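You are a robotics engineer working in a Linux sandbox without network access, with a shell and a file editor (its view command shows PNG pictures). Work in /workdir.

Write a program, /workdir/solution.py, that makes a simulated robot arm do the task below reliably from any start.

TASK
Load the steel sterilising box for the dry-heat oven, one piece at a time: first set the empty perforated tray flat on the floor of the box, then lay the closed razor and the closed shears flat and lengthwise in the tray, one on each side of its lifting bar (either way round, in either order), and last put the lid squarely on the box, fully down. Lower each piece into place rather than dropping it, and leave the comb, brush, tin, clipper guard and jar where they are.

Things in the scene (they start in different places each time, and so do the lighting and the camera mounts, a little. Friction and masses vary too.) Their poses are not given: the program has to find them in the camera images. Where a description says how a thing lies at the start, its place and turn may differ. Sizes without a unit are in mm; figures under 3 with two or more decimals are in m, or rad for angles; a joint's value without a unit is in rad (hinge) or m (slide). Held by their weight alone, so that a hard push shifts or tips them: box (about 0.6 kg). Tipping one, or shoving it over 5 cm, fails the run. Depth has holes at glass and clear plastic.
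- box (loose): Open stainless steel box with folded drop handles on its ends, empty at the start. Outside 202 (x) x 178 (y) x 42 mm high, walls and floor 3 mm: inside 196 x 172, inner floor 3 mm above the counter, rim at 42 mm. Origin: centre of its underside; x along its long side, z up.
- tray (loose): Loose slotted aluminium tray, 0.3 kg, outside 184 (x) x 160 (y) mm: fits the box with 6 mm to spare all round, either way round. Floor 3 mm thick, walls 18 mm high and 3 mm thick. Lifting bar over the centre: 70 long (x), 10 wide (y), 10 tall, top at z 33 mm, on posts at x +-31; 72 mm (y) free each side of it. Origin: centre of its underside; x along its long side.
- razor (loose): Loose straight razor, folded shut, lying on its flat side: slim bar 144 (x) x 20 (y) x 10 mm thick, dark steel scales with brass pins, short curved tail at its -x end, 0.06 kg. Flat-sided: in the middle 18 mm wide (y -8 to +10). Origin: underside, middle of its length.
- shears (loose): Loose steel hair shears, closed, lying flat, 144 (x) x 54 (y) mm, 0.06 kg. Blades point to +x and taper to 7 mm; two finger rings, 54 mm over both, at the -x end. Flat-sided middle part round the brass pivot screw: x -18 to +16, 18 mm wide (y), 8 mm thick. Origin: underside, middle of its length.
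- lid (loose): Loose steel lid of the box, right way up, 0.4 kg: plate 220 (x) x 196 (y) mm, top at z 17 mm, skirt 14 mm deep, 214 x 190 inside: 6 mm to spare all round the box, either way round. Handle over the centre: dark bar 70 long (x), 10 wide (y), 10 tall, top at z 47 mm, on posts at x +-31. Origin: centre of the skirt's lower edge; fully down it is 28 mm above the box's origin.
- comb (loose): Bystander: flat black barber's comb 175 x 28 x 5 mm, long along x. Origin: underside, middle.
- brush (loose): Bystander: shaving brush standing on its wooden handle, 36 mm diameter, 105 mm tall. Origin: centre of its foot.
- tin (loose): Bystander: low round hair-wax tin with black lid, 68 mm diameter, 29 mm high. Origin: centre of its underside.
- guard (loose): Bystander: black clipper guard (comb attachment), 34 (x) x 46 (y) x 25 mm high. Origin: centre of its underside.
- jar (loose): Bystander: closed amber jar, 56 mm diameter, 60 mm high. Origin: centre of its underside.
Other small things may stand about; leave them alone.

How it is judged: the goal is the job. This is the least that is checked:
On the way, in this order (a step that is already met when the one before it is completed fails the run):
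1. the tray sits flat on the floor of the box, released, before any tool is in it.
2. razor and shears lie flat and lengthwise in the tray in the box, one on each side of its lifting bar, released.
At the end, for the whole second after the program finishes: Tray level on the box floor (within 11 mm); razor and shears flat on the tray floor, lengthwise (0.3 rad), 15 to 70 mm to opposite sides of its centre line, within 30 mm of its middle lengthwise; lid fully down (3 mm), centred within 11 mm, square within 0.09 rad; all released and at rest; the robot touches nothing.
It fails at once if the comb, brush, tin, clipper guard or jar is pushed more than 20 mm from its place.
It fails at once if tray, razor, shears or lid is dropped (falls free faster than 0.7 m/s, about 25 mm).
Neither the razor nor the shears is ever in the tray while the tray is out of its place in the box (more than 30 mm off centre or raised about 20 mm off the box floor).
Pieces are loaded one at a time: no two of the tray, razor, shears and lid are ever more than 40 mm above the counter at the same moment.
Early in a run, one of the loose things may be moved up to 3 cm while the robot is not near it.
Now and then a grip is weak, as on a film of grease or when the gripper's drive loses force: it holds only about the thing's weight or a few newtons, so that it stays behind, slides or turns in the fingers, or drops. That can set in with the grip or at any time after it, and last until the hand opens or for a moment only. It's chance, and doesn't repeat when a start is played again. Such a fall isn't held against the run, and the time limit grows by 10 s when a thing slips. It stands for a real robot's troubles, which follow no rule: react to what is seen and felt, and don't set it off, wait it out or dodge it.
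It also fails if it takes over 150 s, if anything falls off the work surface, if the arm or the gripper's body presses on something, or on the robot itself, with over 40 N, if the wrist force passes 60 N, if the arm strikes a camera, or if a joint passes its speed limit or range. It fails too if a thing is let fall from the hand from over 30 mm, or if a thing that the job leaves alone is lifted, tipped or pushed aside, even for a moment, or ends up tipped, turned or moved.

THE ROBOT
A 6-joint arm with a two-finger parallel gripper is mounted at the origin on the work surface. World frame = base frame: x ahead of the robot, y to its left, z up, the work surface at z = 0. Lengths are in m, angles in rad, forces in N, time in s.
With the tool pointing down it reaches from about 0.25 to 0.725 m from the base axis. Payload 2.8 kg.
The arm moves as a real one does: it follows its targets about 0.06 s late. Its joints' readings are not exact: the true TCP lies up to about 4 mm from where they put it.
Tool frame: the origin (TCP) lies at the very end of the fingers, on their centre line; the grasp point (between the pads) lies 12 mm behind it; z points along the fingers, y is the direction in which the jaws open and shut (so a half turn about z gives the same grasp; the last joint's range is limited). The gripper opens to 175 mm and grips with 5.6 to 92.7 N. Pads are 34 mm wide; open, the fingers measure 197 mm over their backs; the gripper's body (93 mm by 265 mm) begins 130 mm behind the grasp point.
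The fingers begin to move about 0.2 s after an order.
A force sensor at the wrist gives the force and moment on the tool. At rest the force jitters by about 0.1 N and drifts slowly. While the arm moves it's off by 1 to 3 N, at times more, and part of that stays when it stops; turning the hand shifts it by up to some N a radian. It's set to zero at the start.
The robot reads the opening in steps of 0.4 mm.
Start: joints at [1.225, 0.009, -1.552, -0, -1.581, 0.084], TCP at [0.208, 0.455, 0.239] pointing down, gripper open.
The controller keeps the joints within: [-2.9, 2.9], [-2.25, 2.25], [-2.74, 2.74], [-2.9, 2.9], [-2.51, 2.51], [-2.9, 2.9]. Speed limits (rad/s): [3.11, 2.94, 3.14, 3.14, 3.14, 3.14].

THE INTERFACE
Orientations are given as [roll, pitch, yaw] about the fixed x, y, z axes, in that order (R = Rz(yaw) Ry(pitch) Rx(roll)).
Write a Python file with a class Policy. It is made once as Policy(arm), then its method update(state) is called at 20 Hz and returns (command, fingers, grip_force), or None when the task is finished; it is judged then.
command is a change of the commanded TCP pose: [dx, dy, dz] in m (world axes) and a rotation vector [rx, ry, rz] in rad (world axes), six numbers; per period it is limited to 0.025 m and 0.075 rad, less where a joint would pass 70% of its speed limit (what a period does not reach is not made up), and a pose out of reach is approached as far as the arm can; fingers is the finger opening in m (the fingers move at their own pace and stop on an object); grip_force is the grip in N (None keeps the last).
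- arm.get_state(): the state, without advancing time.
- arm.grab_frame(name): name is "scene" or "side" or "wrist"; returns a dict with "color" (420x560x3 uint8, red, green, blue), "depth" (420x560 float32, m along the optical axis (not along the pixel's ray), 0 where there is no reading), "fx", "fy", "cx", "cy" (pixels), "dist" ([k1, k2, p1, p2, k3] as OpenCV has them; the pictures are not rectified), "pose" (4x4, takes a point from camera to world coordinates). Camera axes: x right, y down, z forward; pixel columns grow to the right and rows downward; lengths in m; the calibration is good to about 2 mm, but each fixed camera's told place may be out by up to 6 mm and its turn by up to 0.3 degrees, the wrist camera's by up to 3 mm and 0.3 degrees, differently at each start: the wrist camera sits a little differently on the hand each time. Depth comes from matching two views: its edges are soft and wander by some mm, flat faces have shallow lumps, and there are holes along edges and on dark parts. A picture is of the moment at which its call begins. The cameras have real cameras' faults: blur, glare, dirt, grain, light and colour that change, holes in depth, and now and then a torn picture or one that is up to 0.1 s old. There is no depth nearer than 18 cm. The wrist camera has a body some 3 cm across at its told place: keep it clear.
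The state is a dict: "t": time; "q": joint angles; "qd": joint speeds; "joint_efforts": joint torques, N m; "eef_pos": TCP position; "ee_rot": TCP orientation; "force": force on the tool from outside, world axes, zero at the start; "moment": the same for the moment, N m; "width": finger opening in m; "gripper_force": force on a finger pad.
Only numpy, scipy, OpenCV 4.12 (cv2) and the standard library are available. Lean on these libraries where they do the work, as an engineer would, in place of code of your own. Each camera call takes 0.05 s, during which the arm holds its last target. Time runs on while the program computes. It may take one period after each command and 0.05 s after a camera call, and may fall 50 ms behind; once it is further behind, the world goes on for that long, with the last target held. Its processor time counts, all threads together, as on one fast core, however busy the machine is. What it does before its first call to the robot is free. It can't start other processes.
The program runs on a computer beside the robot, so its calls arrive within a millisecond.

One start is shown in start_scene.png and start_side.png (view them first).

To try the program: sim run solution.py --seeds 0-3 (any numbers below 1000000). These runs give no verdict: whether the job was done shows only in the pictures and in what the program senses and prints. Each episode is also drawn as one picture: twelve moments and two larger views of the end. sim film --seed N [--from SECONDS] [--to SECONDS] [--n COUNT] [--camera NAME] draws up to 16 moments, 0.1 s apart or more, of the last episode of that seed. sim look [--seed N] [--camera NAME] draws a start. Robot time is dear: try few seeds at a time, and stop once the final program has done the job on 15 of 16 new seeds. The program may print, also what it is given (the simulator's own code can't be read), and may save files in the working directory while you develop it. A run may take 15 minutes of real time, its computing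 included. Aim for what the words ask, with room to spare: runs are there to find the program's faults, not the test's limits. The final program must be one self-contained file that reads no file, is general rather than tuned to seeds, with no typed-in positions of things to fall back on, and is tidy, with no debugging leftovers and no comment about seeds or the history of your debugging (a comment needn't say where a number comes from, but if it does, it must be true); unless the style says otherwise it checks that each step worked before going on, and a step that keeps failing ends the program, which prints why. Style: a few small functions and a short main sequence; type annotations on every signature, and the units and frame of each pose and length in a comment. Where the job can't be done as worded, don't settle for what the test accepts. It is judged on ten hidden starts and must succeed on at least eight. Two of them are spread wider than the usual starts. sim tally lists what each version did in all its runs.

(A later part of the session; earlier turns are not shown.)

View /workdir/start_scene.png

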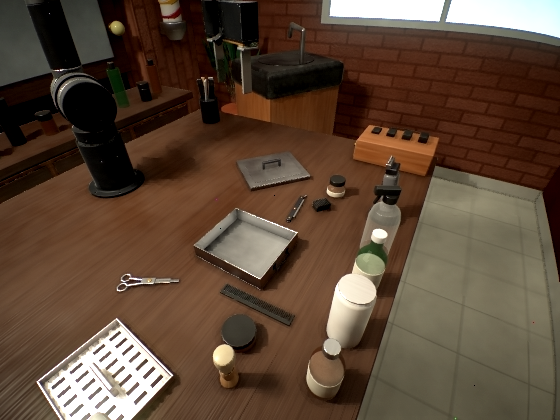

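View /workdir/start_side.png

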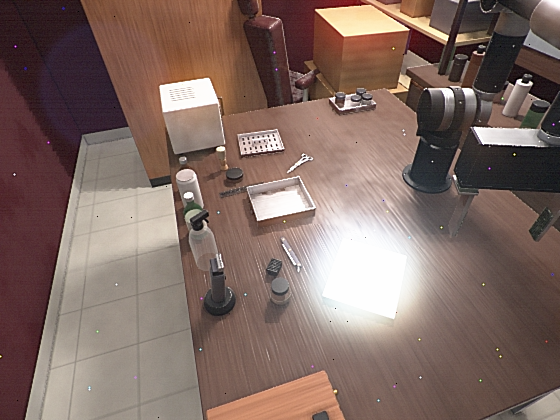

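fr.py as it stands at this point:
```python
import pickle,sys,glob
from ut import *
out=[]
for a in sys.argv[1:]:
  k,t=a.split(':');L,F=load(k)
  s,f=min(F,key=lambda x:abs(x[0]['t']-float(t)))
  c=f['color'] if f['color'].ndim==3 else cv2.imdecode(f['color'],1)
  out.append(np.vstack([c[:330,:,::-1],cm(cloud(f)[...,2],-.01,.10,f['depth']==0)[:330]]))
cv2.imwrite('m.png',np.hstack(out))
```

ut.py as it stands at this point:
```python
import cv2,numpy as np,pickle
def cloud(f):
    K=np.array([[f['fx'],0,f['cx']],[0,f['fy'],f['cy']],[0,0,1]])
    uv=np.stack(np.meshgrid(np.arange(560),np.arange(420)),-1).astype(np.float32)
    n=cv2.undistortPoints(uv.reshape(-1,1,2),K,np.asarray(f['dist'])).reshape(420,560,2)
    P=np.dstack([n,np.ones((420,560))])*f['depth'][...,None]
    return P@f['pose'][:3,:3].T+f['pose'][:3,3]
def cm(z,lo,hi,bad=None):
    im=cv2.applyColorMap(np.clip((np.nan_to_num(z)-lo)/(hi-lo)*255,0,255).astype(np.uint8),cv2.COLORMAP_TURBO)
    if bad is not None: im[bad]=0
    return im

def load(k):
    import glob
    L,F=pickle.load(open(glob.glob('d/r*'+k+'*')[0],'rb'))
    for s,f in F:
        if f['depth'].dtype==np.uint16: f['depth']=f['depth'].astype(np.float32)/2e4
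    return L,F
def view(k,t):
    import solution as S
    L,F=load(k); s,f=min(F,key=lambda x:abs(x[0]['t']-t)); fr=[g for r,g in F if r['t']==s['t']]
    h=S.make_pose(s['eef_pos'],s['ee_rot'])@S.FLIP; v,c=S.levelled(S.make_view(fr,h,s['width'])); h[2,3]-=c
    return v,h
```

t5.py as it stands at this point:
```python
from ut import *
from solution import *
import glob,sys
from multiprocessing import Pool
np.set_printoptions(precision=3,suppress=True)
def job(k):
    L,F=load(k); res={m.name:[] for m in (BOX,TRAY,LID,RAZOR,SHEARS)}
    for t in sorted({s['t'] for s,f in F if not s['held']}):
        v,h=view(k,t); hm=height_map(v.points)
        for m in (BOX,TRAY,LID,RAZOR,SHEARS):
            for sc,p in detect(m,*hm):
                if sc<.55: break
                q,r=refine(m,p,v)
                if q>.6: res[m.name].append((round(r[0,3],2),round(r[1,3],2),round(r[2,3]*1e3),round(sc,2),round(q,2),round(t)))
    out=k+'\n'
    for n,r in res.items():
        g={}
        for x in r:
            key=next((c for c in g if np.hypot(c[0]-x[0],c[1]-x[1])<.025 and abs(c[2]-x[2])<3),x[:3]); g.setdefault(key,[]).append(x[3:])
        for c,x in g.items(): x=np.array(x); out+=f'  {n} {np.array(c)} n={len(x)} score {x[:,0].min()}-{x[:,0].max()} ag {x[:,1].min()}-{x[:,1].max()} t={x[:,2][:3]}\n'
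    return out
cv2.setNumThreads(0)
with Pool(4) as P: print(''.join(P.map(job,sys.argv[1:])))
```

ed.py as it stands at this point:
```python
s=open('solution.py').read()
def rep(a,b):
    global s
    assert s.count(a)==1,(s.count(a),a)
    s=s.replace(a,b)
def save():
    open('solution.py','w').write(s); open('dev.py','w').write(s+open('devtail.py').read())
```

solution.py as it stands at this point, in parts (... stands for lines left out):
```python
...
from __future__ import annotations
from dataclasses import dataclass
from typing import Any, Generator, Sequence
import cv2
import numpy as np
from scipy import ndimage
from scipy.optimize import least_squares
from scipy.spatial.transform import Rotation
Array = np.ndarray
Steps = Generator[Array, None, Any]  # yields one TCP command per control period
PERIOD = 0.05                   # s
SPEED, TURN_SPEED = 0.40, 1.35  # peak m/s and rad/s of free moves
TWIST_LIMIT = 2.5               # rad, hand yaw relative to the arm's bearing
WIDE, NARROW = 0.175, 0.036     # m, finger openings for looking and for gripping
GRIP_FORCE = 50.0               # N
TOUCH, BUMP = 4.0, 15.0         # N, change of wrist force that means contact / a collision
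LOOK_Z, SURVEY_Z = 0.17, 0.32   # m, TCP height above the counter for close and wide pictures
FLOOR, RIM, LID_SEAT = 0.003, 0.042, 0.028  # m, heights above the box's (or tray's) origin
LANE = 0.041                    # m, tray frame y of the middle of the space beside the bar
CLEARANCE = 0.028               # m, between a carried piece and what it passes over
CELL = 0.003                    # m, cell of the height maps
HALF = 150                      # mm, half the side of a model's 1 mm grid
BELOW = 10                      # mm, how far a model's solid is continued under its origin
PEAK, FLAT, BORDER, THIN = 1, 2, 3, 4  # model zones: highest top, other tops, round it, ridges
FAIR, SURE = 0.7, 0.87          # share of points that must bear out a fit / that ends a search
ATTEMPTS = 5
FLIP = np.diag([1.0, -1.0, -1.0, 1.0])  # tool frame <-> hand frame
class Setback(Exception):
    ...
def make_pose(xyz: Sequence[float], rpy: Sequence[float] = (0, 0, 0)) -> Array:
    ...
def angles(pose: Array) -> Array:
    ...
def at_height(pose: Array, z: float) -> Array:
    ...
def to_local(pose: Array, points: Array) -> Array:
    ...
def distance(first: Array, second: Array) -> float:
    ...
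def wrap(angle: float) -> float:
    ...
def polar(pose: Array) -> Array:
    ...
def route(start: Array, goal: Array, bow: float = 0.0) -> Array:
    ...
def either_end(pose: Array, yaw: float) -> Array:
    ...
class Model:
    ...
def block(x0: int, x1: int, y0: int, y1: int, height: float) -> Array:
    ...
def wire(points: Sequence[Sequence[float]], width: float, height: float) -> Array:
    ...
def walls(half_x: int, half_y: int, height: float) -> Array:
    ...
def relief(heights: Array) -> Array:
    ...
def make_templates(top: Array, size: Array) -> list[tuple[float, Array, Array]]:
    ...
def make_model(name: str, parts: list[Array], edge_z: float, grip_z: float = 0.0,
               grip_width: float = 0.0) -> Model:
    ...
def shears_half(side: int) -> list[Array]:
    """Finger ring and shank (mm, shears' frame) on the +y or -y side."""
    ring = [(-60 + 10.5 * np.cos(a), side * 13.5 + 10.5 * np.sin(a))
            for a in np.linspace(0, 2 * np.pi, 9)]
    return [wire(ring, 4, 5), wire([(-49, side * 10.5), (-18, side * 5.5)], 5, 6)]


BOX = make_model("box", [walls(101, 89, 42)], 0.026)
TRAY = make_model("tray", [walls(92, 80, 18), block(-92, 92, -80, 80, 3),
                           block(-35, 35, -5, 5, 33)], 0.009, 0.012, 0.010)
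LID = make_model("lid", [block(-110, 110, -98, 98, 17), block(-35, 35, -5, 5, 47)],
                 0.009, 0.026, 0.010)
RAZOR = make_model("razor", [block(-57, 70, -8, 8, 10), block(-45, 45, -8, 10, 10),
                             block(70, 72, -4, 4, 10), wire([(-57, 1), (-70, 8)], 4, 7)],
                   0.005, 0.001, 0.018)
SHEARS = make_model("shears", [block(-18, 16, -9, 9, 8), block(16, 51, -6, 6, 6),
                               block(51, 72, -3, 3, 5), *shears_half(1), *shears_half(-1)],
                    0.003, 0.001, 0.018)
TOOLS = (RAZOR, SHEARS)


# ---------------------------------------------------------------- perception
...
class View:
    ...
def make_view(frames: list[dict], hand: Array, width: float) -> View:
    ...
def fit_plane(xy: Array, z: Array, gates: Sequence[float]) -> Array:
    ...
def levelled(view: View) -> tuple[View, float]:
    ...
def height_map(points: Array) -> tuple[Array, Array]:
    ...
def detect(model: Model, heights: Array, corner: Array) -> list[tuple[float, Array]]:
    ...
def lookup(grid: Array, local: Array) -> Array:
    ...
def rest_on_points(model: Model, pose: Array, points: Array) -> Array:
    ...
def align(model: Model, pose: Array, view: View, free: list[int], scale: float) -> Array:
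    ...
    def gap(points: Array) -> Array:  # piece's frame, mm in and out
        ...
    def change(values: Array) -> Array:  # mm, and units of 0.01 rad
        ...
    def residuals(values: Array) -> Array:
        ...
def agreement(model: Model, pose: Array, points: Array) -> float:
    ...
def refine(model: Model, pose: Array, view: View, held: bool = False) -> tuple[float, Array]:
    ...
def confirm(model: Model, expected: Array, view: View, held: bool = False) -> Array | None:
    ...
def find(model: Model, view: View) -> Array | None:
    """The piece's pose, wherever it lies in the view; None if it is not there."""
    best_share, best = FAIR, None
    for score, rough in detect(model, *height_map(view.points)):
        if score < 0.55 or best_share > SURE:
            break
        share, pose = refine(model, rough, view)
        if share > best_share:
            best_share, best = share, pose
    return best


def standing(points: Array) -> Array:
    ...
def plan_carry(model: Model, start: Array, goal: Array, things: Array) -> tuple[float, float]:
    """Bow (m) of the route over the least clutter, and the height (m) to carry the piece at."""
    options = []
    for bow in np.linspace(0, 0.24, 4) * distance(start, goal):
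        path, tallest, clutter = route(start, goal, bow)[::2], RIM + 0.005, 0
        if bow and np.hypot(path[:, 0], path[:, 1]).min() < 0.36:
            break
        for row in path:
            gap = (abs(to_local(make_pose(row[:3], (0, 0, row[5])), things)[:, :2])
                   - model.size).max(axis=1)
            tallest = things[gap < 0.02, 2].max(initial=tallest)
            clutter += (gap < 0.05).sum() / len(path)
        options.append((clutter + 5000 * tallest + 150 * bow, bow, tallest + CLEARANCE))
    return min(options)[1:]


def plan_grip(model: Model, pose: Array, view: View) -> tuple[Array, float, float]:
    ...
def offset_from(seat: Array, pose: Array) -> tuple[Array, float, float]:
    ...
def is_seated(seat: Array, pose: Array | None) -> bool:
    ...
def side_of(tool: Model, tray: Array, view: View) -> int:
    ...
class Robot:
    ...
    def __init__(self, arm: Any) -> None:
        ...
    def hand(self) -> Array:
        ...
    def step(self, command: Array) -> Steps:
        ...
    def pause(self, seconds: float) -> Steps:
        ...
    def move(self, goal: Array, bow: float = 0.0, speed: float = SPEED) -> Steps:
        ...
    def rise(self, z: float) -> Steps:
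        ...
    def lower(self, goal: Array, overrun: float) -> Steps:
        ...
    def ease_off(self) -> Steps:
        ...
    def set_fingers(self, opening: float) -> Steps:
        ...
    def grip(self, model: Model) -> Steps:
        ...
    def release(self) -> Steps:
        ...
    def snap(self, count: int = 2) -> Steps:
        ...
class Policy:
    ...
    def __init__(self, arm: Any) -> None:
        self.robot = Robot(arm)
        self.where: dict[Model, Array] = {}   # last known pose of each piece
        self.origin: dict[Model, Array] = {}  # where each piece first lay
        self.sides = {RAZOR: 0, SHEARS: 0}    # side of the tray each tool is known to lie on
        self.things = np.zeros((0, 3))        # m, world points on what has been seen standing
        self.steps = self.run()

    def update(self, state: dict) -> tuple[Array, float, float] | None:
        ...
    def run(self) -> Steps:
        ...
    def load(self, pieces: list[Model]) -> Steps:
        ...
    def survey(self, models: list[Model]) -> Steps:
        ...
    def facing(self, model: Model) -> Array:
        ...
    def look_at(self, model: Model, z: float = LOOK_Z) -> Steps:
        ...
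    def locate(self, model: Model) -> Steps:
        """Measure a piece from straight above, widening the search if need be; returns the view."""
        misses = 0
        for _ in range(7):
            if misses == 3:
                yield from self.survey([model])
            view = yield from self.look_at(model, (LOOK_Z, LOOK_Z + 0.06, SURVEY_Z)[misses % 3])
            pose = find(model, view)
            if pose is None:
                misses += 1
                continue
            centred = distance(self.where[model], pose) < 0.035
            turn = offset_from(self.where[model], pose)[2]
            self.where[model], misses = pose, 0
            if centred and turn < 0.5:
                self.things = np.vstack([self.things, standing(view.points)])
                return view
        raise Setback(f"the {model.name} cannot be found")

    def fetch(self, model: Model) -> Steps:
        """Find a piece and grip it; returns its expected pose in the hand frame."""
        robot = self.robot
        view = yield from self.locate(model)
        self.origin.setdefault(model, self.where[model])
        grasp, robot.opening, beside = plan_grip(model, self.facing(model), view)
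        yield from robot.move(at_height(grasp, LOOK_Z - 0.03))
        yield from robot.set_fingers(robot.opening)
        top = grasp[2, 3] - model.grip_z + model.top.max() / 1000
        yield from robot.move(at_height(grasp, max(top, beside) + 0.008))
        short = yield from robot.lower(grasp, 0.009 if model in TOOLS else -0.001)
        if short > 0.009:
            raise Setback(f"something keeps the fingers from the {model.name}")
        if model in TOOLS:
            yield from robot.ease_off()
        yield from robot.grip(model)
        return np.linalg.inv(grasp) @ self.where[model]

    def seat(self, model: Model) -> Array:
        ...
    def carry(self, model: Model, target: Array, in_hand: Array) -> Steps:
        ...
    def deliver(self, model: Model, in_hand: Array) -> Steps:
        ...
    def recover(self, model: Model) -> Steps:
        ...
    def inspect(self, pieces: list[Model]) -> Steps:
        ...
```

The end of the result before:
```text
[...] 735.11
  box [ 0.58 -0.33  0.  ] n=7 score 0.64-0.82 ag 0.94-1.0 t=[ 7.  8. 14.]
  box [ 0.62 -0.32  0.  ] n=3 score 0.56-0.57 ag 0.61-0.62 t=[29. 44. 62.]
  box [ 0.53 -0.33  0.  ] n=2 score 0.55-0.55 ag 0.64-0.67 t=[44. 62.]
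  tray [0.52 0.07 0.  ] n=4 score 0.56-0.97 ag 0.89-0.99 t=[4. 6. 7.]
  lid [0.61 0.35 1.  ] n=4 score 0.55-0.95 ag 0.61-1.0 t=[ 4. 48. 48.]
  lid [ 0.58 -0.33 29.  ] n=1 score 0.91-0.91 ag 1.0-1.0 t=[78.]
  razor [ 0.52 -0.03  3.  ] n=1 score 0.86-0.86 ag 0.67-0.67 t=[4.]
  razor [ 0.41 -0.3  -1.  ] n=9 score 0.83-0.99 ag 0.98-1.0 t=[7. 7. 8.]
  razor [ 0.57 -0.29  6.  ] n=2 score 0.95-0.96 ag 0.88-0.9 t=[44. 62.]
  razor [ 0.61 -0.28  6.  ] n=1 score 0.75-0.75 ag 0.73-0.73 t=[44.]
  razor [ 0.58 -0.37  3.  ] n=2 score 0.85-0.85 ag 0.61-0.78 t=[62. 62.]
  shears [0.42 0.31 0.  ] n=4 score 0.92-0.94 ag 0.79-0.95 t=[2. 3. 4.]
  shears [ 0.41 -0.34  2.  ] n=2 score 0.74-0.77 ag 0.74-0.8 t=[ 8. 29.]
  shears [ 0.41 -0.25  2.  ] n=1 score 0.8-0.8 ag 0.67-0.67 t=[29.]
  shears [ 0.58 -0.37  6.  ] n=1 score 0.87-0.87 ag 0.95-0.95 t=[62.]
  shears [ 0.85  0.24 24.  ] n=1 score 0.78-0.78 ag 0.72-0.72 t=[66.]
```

```bash
cd /workdir; python3 - <<'E'
from ed import *
rep('''        if score < 0.55 or best_share > SURE:
            break
        share, pose = refine(model, rough, view)
''','''        if score < 0.45 or best_share > SURE:
            break
        share, pose = refine(model, rough, view)
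        if model in TOOLS:  # any narrow strip resembles a tool, so the likeness counts too
            share *= np.sqrt(score)
''')
save()
s2=open('devtail.py').read()
s2=s2.replace("_pc=plan","""_dt=detect
def detect(m,*a):
    r=_dt(m,*a)
    if r[0][0]<.85 and m is not SHEARS: print('   detect',m.name,[round(x[0],2) for x in r])
    return r
_pc=plan""")
open('devtail.py','w').write(s2);save()
E
mk(){ (cat solution.py devtail.py; echo "INJ=$2"; cat inj.py) > $1; }
mk i1.py "dict(tray=.11,razor=.10,lid=.07)"; mk i2.py "dict(shears=.075,lid=.14)"; (sim run i1.py --seeds 9; sim run i2.py --seeds 7 ) | grep -v "carry \[0.* 0.075\]"
```

```text
seed 9: ran (126.82 s, 13.57 s of it while the program computed)
  peaks (forces smoothed over 0.04 s; joint_speed as a share of its limit): {'wrist_N': 13.01, 'joint_speed': 0.6}
  printed:
       detect box [0.83, 0.55, 0.51, 0.49]
       detect box [0.76, 0.54, 0.52, 0.48]
    13.5  fit box ag=1.00 [ 577.4 -328.2    0. ] [0.    0.    0.142]
    16.0  fit tray ag=0.99 [523.1  66.5  -0. ] [ 0.001 -0.001  1.751]
    19.6  lower short=0.9 peak=0.0 counter=-0.1 xy [ 0.  -0.3]
    Try 1 with the tray: the tray slipped from the fingers.
    23.1  fit tray ag=1.00 [518.3  65.5   0. ] [ 0.001 -0.001  1.751]
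    26.7  lower short=0.9 peak=0.0 counter=-0.1 xy [ 0.  -0.3]
    29.0583 INJECT tray
    Try 2 with the tray: the tray slipped from the fingers.
    32.2  fit tray ag=0.00 [ 573.8 -327.9   42. ] [ 0.003 -0.     0.151] d [-3.6  1.  39. ] [ 0.003 -0.     0.009]
       detect tray [0.74, 0.55, 0.54, 0.53]
    33.0  fit tray ag=0.98 [ 552.3 -251.8   42.1] [-0.    -0.001  3.066]
       detect tray [0.74, 0.53, 0.53, 0.52]
    34.4  fit tray ag=0.99 [ 550.8 -252.8   42.1] [ 0.001  0.001 -0.075]
    37.8  lower short=0.8 peak=0.1 counter=-0.3 xy [-0.1 -0.1]
       carry [0.019 0.18 ]
    40.2  HELD tray ag=1.00 [ 577.8 -328.2  180.5] [-0.     0.002  0.144] d [-0.3 -1.6  0.6] [-0.001  0.002 -0.   ]
    45.4  lower short=0.5 peak=11.4 counter=0.2 xy [-0.2 -0.4]
    48.1  fit tray ag=0.99 [ 576.3 -328.1    3.1] [-0.001  0.001  0.14 ] d [-1.   0.3  0.1] [-0.001  0.001 -0.006]
    50.4  fit razor ag=0.91 [ 413.4 -300.3   -0.1] [-0.     0.002  1.546]
    53.7  lower short=-1.2 peak=10.0 counter=0.0 xy [-0.1  0. ]
       carry [0.038 0.102]
    56.1417 INJECT razor
    Try 1 with the razor: the razor slipped from the fingers.
    59.2  fit tray ag=0.88 [ 576.3 -328.     3.1] [-0.     0.001  0.143] d [-1.1  0.2  0.1] [-0.     0.001  0.   ]
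    59.2  fit razor ag=0.60 [ 600.2 -266.8    3.1] [-0.002 -0.14  -2.519]
    59.2  fit razor ag=0.55 [ 589.8 -278.7    5.3] [0.004 0.143 0.552]
       detect razor [0.84, 0.8, 0.75, 0.75]
    60.9  fit razor ag=0.47 [ 540.4 -310.4   12. ] [-0.001  0.094  0.598]
       detect razor [0.84, 0.81, 0.76, 0.75]
    62.3  fit razor ag=0.42 [ 541.1 -309.9   12. ] [-0.     0.095  0.609]
       detect razor [0.84, 0.8, 0.77, 0.76]
    63.8  fit razor ag=0.98 [ 552.9 -300.4   10.5] [ 0.002 -0.096 -2.548]
    67.7  lower short=-2.6 peak=7.4 counter=-0.2 xy [0.1 0.1]
       carry [0.    0.102]
    70.1  HELD razor ag=1.00 [ 567.2 -282.8  103.3] [-0.004  0.    -2.996] d [ 1.8 -3.1  3.1] [-0.     0.003  0.   ]
    73.5  lower short=2.1 peak=11.0 counter=0.2 xy [0.2 0.4]
    76.2  fit tray ag=0.89 [ 576.8 -328.6    3.1] [-0.     0.002  0.141] d [-0.6 -0.5  0.1] [-0.     0.002 -0.003]
    76.2  fit razor ag=0.58 [ 513.4 -300.4    0.6] [-0.    -0.119  0.178]
    76.2  fit razor ag=0.49 [ 618.9 -280.4    0.8] [-0.001 -0.108 -2.96 ]
    78.0  fit razor ag=0.30 [ 569.  -289.6    5.8] [-0.     0.002 -2.983]
    78.0  fit razor ag=0.77 [ 525.7 -298.4    5.6] [ 0.    -0.01   0.167]
    78.0  fit razor ag=0.77 [ 534.7 -294.5    5.8] [ 0.001  0.006 -3.017]
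    79.4  fit razor ag=0.34 [ 569.  -290.     5.7] [-0.     0.001 -2.982]
    80.9  fit razor ag=0.99 [ 570.  -290.     5.6] [ 0.    -0.007 -2.984]
    84.5  lower short=-0.2 peak=10.9 counter=-0.2 xy [-0.2 -0.5]
       carry [0.    0.098]
    86.5  HELD razor ag=1.00 [ 570.3 -285.3   97.7] [-0.002  0.003 -3.   ] d [-1.1 -2.   0.6] [-0.     0.007  0.   ]
    90.0  lower short=0.1 peak=9.2 counter=0.1 xy [0.2 0.4]
    92.8  fit tray ag=0.89 [ 576.9 -328.6    3.1] [0.    0.001 0.141] d [-0.6 -0.4  0.1] [ 0.     0.001 -0.002]
    92.8  fit razor ag=0.49 [ 618.8 -280.8    0.7] [ 0.    -0.106 -2.971]
    92.8  fit razor ag=0.49 [ 605.  -286.7    2.4] [0.    0.107 0.089]
    94.6  fit razor ag=0.35 [ 568.9 -288.9    5.8] [-0.    -0.    -2.989]
    94.6  fit razor ag=0.76 [ 520.8 -298.1    5.5] [ 0.    -0.01   0.159]
    96.0  fit razor ag=0.39 [ 568.9 -289.     5.8] [-0.    -0.003 -2.986]
    96.0  fit razor ag=0.47 [ 623.2 -283.     0.5] [-0.002 -0.112 -3.039]
    97.5  fit razor ag=0.98 [ 570.  -289.1    5.7] [-0.     0.002 -2.985]
    101.0  lower short=-0.4 peak=8.0 counter=-0.1 xy [-0.1 -0.2]
       carry [0.    0.098]
    103.1  HELD razor ag=1.00 [ 571.  -284.7   96.3] [-0.003 -0.005 -3.001] d [-1.5 -2.4  0.6] [ 0.    -0.002  0.   ]
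    106.6  lower short=0.1 peak=11.4 counter=0.3 xy [0.2 0.2]
    109.3  fit tray ag=0.89 [ 576.8 -328.7    3. ] [-0.    -0.     0.142] d [-0.7 -0.6  0. ] [-0.    -0.    -0.001]
    109.3  fit razor ag=0.59 [ 513.3 -301.     0.4] [-0.001 -0.116  0.182]
    109.3  fit razor ag=0.57 [ 521.6 -295.5    1.7] [ 0.003  0.123 -3.028]
    111.2  fit razor ag=0.75 [ 520.  -298.8    5.5] [ 0.001 -0.012  0.158]
    111.2  fit razor ag=0.77 [ 534.7 -295.     5.7] [-0.001  0.009 -2.995]
    112.5  fit razor ag=0.33 [ 569.4 -289.6    5.8] [ 0.    -0.    -2.985]
    112.5  fit razor ag=0.98 [ 556.7 -293.3    5.8] [ 0.    -0.     0.154]
    116.0  lower short=-0.5 peak=8.7 counter=-0.1 xy [-0.3 -0.5]
       carry [0.004 0.098]
    118.2  HELD razor ag=1.00 [ 570.7 -287.7   95.5] [0.002 0.004 0.142] d [0.9 0.1 0.7] [-0.    -0.001 -0.   ]
    121.7  lower short=0.2 peak=10.9 counter=0.3 xy [-0.2 -0.4]
    124.4  fit tray ag=0.88 [ 576.8 -328.6    3. ] [ 0.001 -0.     0.143] d [-0.6 -0.3  0. ] [ 0.001 -0.    -0.001]
    124.4  fit razor ag=0.58 [ 524.1 -296.     1.3] [ 0.    -0.111  0.171]
    124.4  fit razor ag=0.59 [ 536.7 -292.6    2.5] [ 0.001  0.108 -2.958]
    Giving up: the razor is not in place after 5 tries.
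    124.4167 /workdir/d/r1799218098.92.pkl
seed 9 drawn, picture: /workdir/pics/film_15_9.png
1 run
seed 7: ran (87.94 s, 6.44 s of it while the program computed)
  peaks (forces smoothed over 0.04 s; joint_speed as a share of its limit): {'wrist_N': 16.18, 'joint_speed': 0.45}
  printed:
       detect box [0.82, 0.46, 0.46, 0.44]
       detect box [0.82, 0.54, 0.52, 0.48]
    16.0  fit box ag=1.00 [401.8 360.2   0. ] [0.    0.    0.013]
    18.3  fit tray ag=0.98 [511.2 -72.7   0.1] [ 0.001 -0.     2.809]
    21.9  lower short=0.9 peak=0.5 counter=-0.6 xy [-0.1 -0.4]
    25.2  HELD tray ag=1.00 [401.8 361.4  74.7] [-0.001 -0.004 -3.126] d [-1.  -0.8  0.3] [-0.002 -0.003  0.   ]
    28.5  lower short=0.2 peak=15.2 counter=-0.3 xy [ 0.3 -0.2]
    31.2  fit tray ag=0.98 [400.5 358.    3.1] [-0.001  0.001  0.017] d [-1.4 -2.   0.1] [-0.001  0.001  0.002]
    34.7  fit razor ag=0.99 [ 560.8 -290.9   -0.1] [ 0.     0.    -2.622]
    38.1  lower short=-0.6 peak=8.2 counter=-0.1 xy [0.1 0.4]
    42.7  HELD razor ag=1.00 [398.6 403.9  73.1] [-0.002  0.006 -3.124] d [-0.6 -4.2  0.1] [ 0.     0.009 -0.   ]
    45.9  lower short=-0.9 peak=12.2 counter=-0.1 xy [ 0.5 -0.1]
    48.6  fit tray ag=0.89 [400.7 358.1   3. ] [0.001 0.001 0.016] d [-1.2 -2.1  0. ] [0.001 0.001 0.002]
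    48.6  fit razor ag=1.00 [399.3 395.6   5.9] [ 0.     0.002 -3.134]
    50.8  fit shears ag=0.94 [474.6 179.3   0.1] [-0.    -0.002  0.375]
    54.2  lower short=-0.7 peak=17.0 counter=-0.7 xy [ 0.  -0.4]
    56.0083 INJECT shears
    Try 1 with the shears: the shears slipped from the fingers.
    59.2  fit tray ag=0.78 [400.8 358.    3.1] [-0.001  0.001  0.015] d [-1.2 -2.1  0.1] [-0.001  0.001  0.   ]
    59.2  fit razor ag=0.99 [399.7 395.6   6. ] [-0.     0.001 -3.132]
    59.2  fit shears ag=0.94 [409.6 308.6   6.2] [ 0.    -0.    -0.013]
    63.2  fit lid ag=1.00 [ 401.9 -380.2    0.9] [ 0.001 -0.001  2.02 ]
    66.8  lower short=0.7 peak=0.8 counter=-0.5 xy [-0.1 -0.1]
    69.9333 INJECT lid
    Try 1 with the lid: the lid slipped from the fingers.
    73.0  fit lid ag=0.00 [399.7 360.7  29.9] [-0.062  0.004  0.015] d [-2.2  0.7  1.9] [-0.062  0.004  0.   ]
    73.0  fit box ag=0.90 [402.6 360.6   0. ] [0.    0.    0.017]
       detect lid [0.85, 0.61, 0.6, 0.51]
    74.0  fit lid ag=0.98 [396.1 245.7  22.9] [-0.216 -0.014  3.088]
    75.3  fit lid ag=0.99 [396.4 246.3  23. ] [ 0.217  0.01  -0.04 ]
    78.8  lower short=0.6 peak=0.5 counter=-1.0 xy [ 0.2 -0.3]
       carry [0.029 0.095]
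    81.2  HELD lid ag=1.00 [401.5 360.9  95.5] [0.003 0.007 0.019] d [-0.3 -0.1  0.5] [0.004 0.008 0.   ]
    83.8  lower short=1.2 peak=13.0 counter=-0.3 xy [0. 0.]
    86.4  fit lid ag=1.00 [402.3 360.   28.9] [-0.     0.     0.018] d [-0.3 -0.6  0.9] [-0.     0.     0.001]
    The box is loaded and closed.
    86.4167 /workdir/d/r1799218183.53.pkl
seed 7 drawn, picture: /workdir/pics/film_16_7.png
1 run
```

```bash
cd /workdir; python3 fr.py 098.92:59.2 098.92:76.2 183.53:75.3
```

View /workdir/m.png

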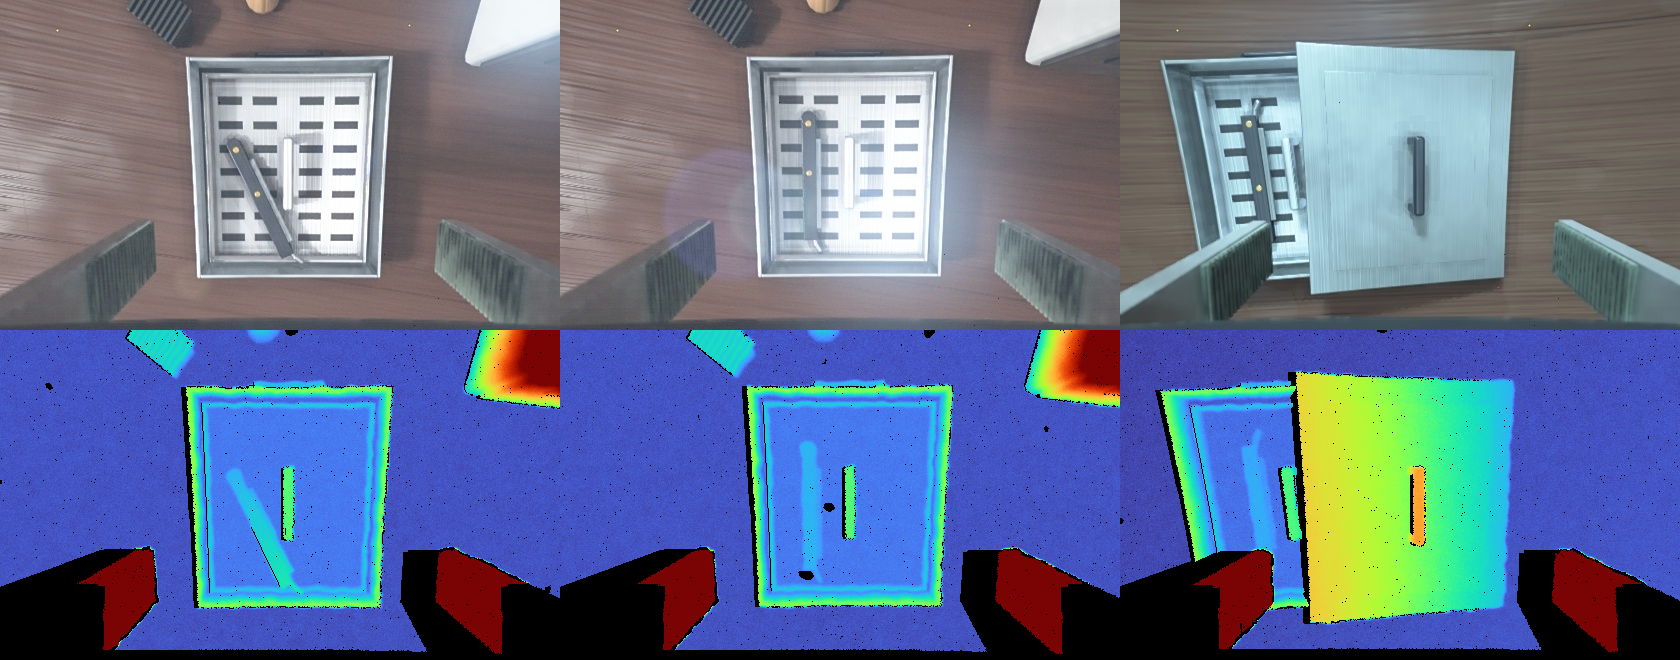

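```bash
cd /workdir; python3 - <<'E'
from ed import *
a=s.index('RAZOR = make_model');b=s.index('SHEARS = make_model')
rep(s[a:b],'''# The razor is modelled without its tail, centred on its body, so that it fits either way up.
RAZOR = make_model("razor", [block(-65, 65, -7, 7, 10), block(-50, 50, -9, 9, 10)],
                   0.005, 0.001, 0.018)
''')
rep('''                self.things = np.vstack([self.things, standing(view.points)])
''','')
rep('''things[gap < 0.02, 2]''','''things[gap < 0.03, 2]''')
rep("world points on what has been seen standing","world points on what stood about at the survey")
rep("at_height(grasp, LOOK_Z - 0.03)","at_height(grasp, robot.hand()[2, 3])")
save()
E
cat > t6.py <<'E'
from ut import *
import solution as S
from solution import *
np.set_printoptions(precision=3,suppress=True)
for t in (59.2,60.9,62.3,63.8,76.2,78,92.8):
    v,h=view('098.92',t); print(t,side_of(RAZOR,make_pose((.5768,-.3286,.003),(0,0,.142)),v))
    for sc,p in detect(RAZOR,*height_map(v.points)):
        q,r=refine(RAZOR,p,v);print('   ',round(sc,2),round(q,2),r[:3,3],angles(r))
for k,t in (('540.19',35.4),('553.35',38.6),('098.92',70.1),('183.53',42.7),('535.89',38.2)):
    v,h=view(k,t)
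    q,p=refine(RAZOR,h@make_pose((0,0,-.001)),v,True);print(q,(np.linalg.inv(h)@p)[:3,3]*1e3,angles(np.linalg.inv(h)@p))
E
python3 t6.py; OMP_NUM_THREADS=1 python3 t5.py 755.05 736.89 736.81 735.11 | grep razor
```

```text
59.2 0
    0.84 0.97 [ 0.545 -0.305  0.012] [-0.002  0.094  0.59 ]
    0.75 0.06 [ 0.582 -0.417  0.02 ] [-0.001  0.098  0.169]
    0.75 0.24 [ 0.626 -0.411  0.024] [-0.006 -0.104  0.14 ]
    0.74 0.03 [ 0.675 -0.31   0.015] [-0.     0.04   1.735]
60.9 0
    0.84 0.95 [ 0.544 -0.306  0.011] [-0.001  0.093  0.597]
    0.75 0.19 [ 0.553 -0.248  0.002] [-0.015  0.117  0.044]
    0.74 0.08 [ 0.607 -0.237  0.009] [-0.     0.013  0.16 ]
    0.74 0.27 [ 0.609 -0.323  0.009] [-0.006  0.296  0.155]
62.3 0
    0.84 0.97 [ 0.546 -0.305  0.011] [-0.001  0.096  0.604]
    0.76 0.2 [ 0.521 -0.252  0.002] [-0.005  0.093  0.115]
    0.75 0.09 [ 0.604 -0.237  0.008] [ 0.    -0.01   0.162]
    0.75 0.0 [ 0.517 -0.543  0.   ] [ 0.    -0.004  1.308]
63.8 0
    0.84 0.98 [ 0.546 -0.305  0.011] [-0.002  0.096  0.59 ]
    0.77 0.0 [ 0.503 -0.588  0.   ] [0.    0.002 1.314]
    0.76 0.2 [ 0.63  -0.411  0.023] [-0.     0.077  0.171]
    0.76 0.05 [ 0.676 -0.311  0.012] [-0.     0.097  1.741]
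76.2 1
    0.97 0.98 [ 0.563 -0.291  0.006] [ 0.    -0.002  0.151]
    0.76 0.29 [ 0.636 -0.41   0.025] [0.001 0.078 0.186]
    0.75 0.21 [ 0.552 -0.422  0.023] [-0.004  0.109  0.131]
    0.75 0.05 [ 0.676 -0.312  0.018] [-0.     0.022  1.745]
78 1
    0.97 0.99 [ 0.563 -0.291  0.006] [ 0.    -0.001  0.146]
    0.76 0.04 [ 0.674 -0.307  0.011] [-0.     0.058  1.744]
    0.75 0.39 [ 0.482 -0.384  0.026] [ 0.001 -0.076  1.737]
    0.75 0.43 [ 0.617 -0.283  0.001] [-0.001  0.121  0.17 ]
92.8 1
    0.96 0.98 [ 0.564 -0.29   0.006] [ 0.    -0.004  0.137]
    0.75 0.19 [ 0.626 -0.411  0.023] [-0.003 -0.112  0.124]
    0.75 0.04 [ 0.676 -0.309  0.019] [-0.     0.053  1.741]
    0.75 0.3 [ 0.588 -0.418  0.026] [-0.001  0.08   0.163]
0.9978118161925602 [ 5.12   2.057 -2.061] [-0.     0.002 -0.   ]
0.9994469026548672 [ 4.547  2.292 -5.526] [0.    0.006 0.   ]
1.0 [-21.148   2.567   2.303] [-0.  0.  0.]
1.0 [ 5.547  3.693 -0.513] [-0.     0.005 -0.   ]
0.9994848016486347 [ 4.921  1.532 -1.56 ] [0.    0.003 0.   ]
  razor [ 0.58 -0.23  0.  ] n=3 score 0.94-0.99 ag 0.98-0.99 t=[ 7.  8. 39.]
  razor [ 0.54 -0.27 -1.  ] n=2 score 0.71-0.74 ag 0.61-0.62 t=[ 8. 39.]
  razor [0.44 0.23 5.  ] n=2 score 0.8-0.83 ag 0.64-0.74 t=[17. 24.]
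  razor [0.63 0.07 6.  ] n=5 score 0.76-0.96 ag 0.97-1.0 t=[51. 54. 62.]
  razor [ 0.63 -0.01  3.  ] n=1 score 0.84-0.84 ag 0.75-0.75 t=[78.]
  razor [ 0.55 -0.3   0.  ] n=4 score 0.97-0.99 ag 0.98-1.0 t=[ 7.  8. 18.]
  razor [ 0.51 -0.32  0.  ] n=1 score 0.81-0.81 ag 0.82-0.82 t=[18.]
  razor [ 0.38  0.27 28.  ] n=1 score 0.76-0.76 ag 0.64-0.64 t=[31.]
  razor [0.39 0.4  6.  ] n=3 score 0.96-0.97 ag 0.97-0.98 t=[49. 51. 63.]
  razor [0.35 0.4  6.  ] n=1 score 0.82-0.82 ag 0.82-0.82 t=[51.]
  razor [0.39 0.31 2.  ] n=1 score 0.85-0.85 ag 0.81-0.81 t=[63.]
  razor [0.54 0.2  0.  ] n=4 score 0.9-0.99 ag 0.96-0.99 t=[3. 4. 6.]
  razor [ 0.49 -0.38  3.  ] n=1 score 0.85-0.85 ag 0.63-0.63 t=[7.]
  razor [ 0.65 -0.38  4.  ] n=1 score 0.88-0.88 ag 0.71-0.71 t=[8.]
  razor [ 0.51 -0.25  4.  ] n=1 score 0.79-0.79 ag 0.63-0.63 t=[21.]
  razor [ 0.46  0.37 30.  ] n=2 score 0.75-0.77 ag 0.8-0.81 t=[35. 67.]
  razor [ 0.4   0.39 31.  ] n=1 score 0.79-0.79 ag 0.94-0.94 t=[37.]
  razor [0.42 0.5  6.  ] n=2 score 0.96-0.96 ag 0.97-0.99 t=[49. 67.]
  razor [0.42 0.42 2.  ] n=1 score 0.86-0.86 ag 0.8-0.8 t=[67.]
  razor [ 0.41 -0.29 -1.  ] n=6 score 0.82-0.98 ag 0.97-1.0 t=[7. 8. 9.]
  razor [ 0.42 -0.26  0.  ] n=1 score 0.78-0.78 ag 0.93-0.93 t=[9.]
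  razor [0.52 0.16 5.  ] n=1 score 0.79-0.79 ag 0.61-0.61 t=[16.]
  razor [ 0.58 -0.28  6.  ] n=2 score 0.96-0.96 ag 0.98-0.99 t=[44. 62.]
  razor [ 0.58 -0.37  2.  ] n=1 score 0.85-0.85 ag 0.8-0.8 t=[62.]
  razor [ 0.61 -0.28  6.  ] n=1 score 0.75-0.75 ag 0.7-0.7 t=[62.]
```

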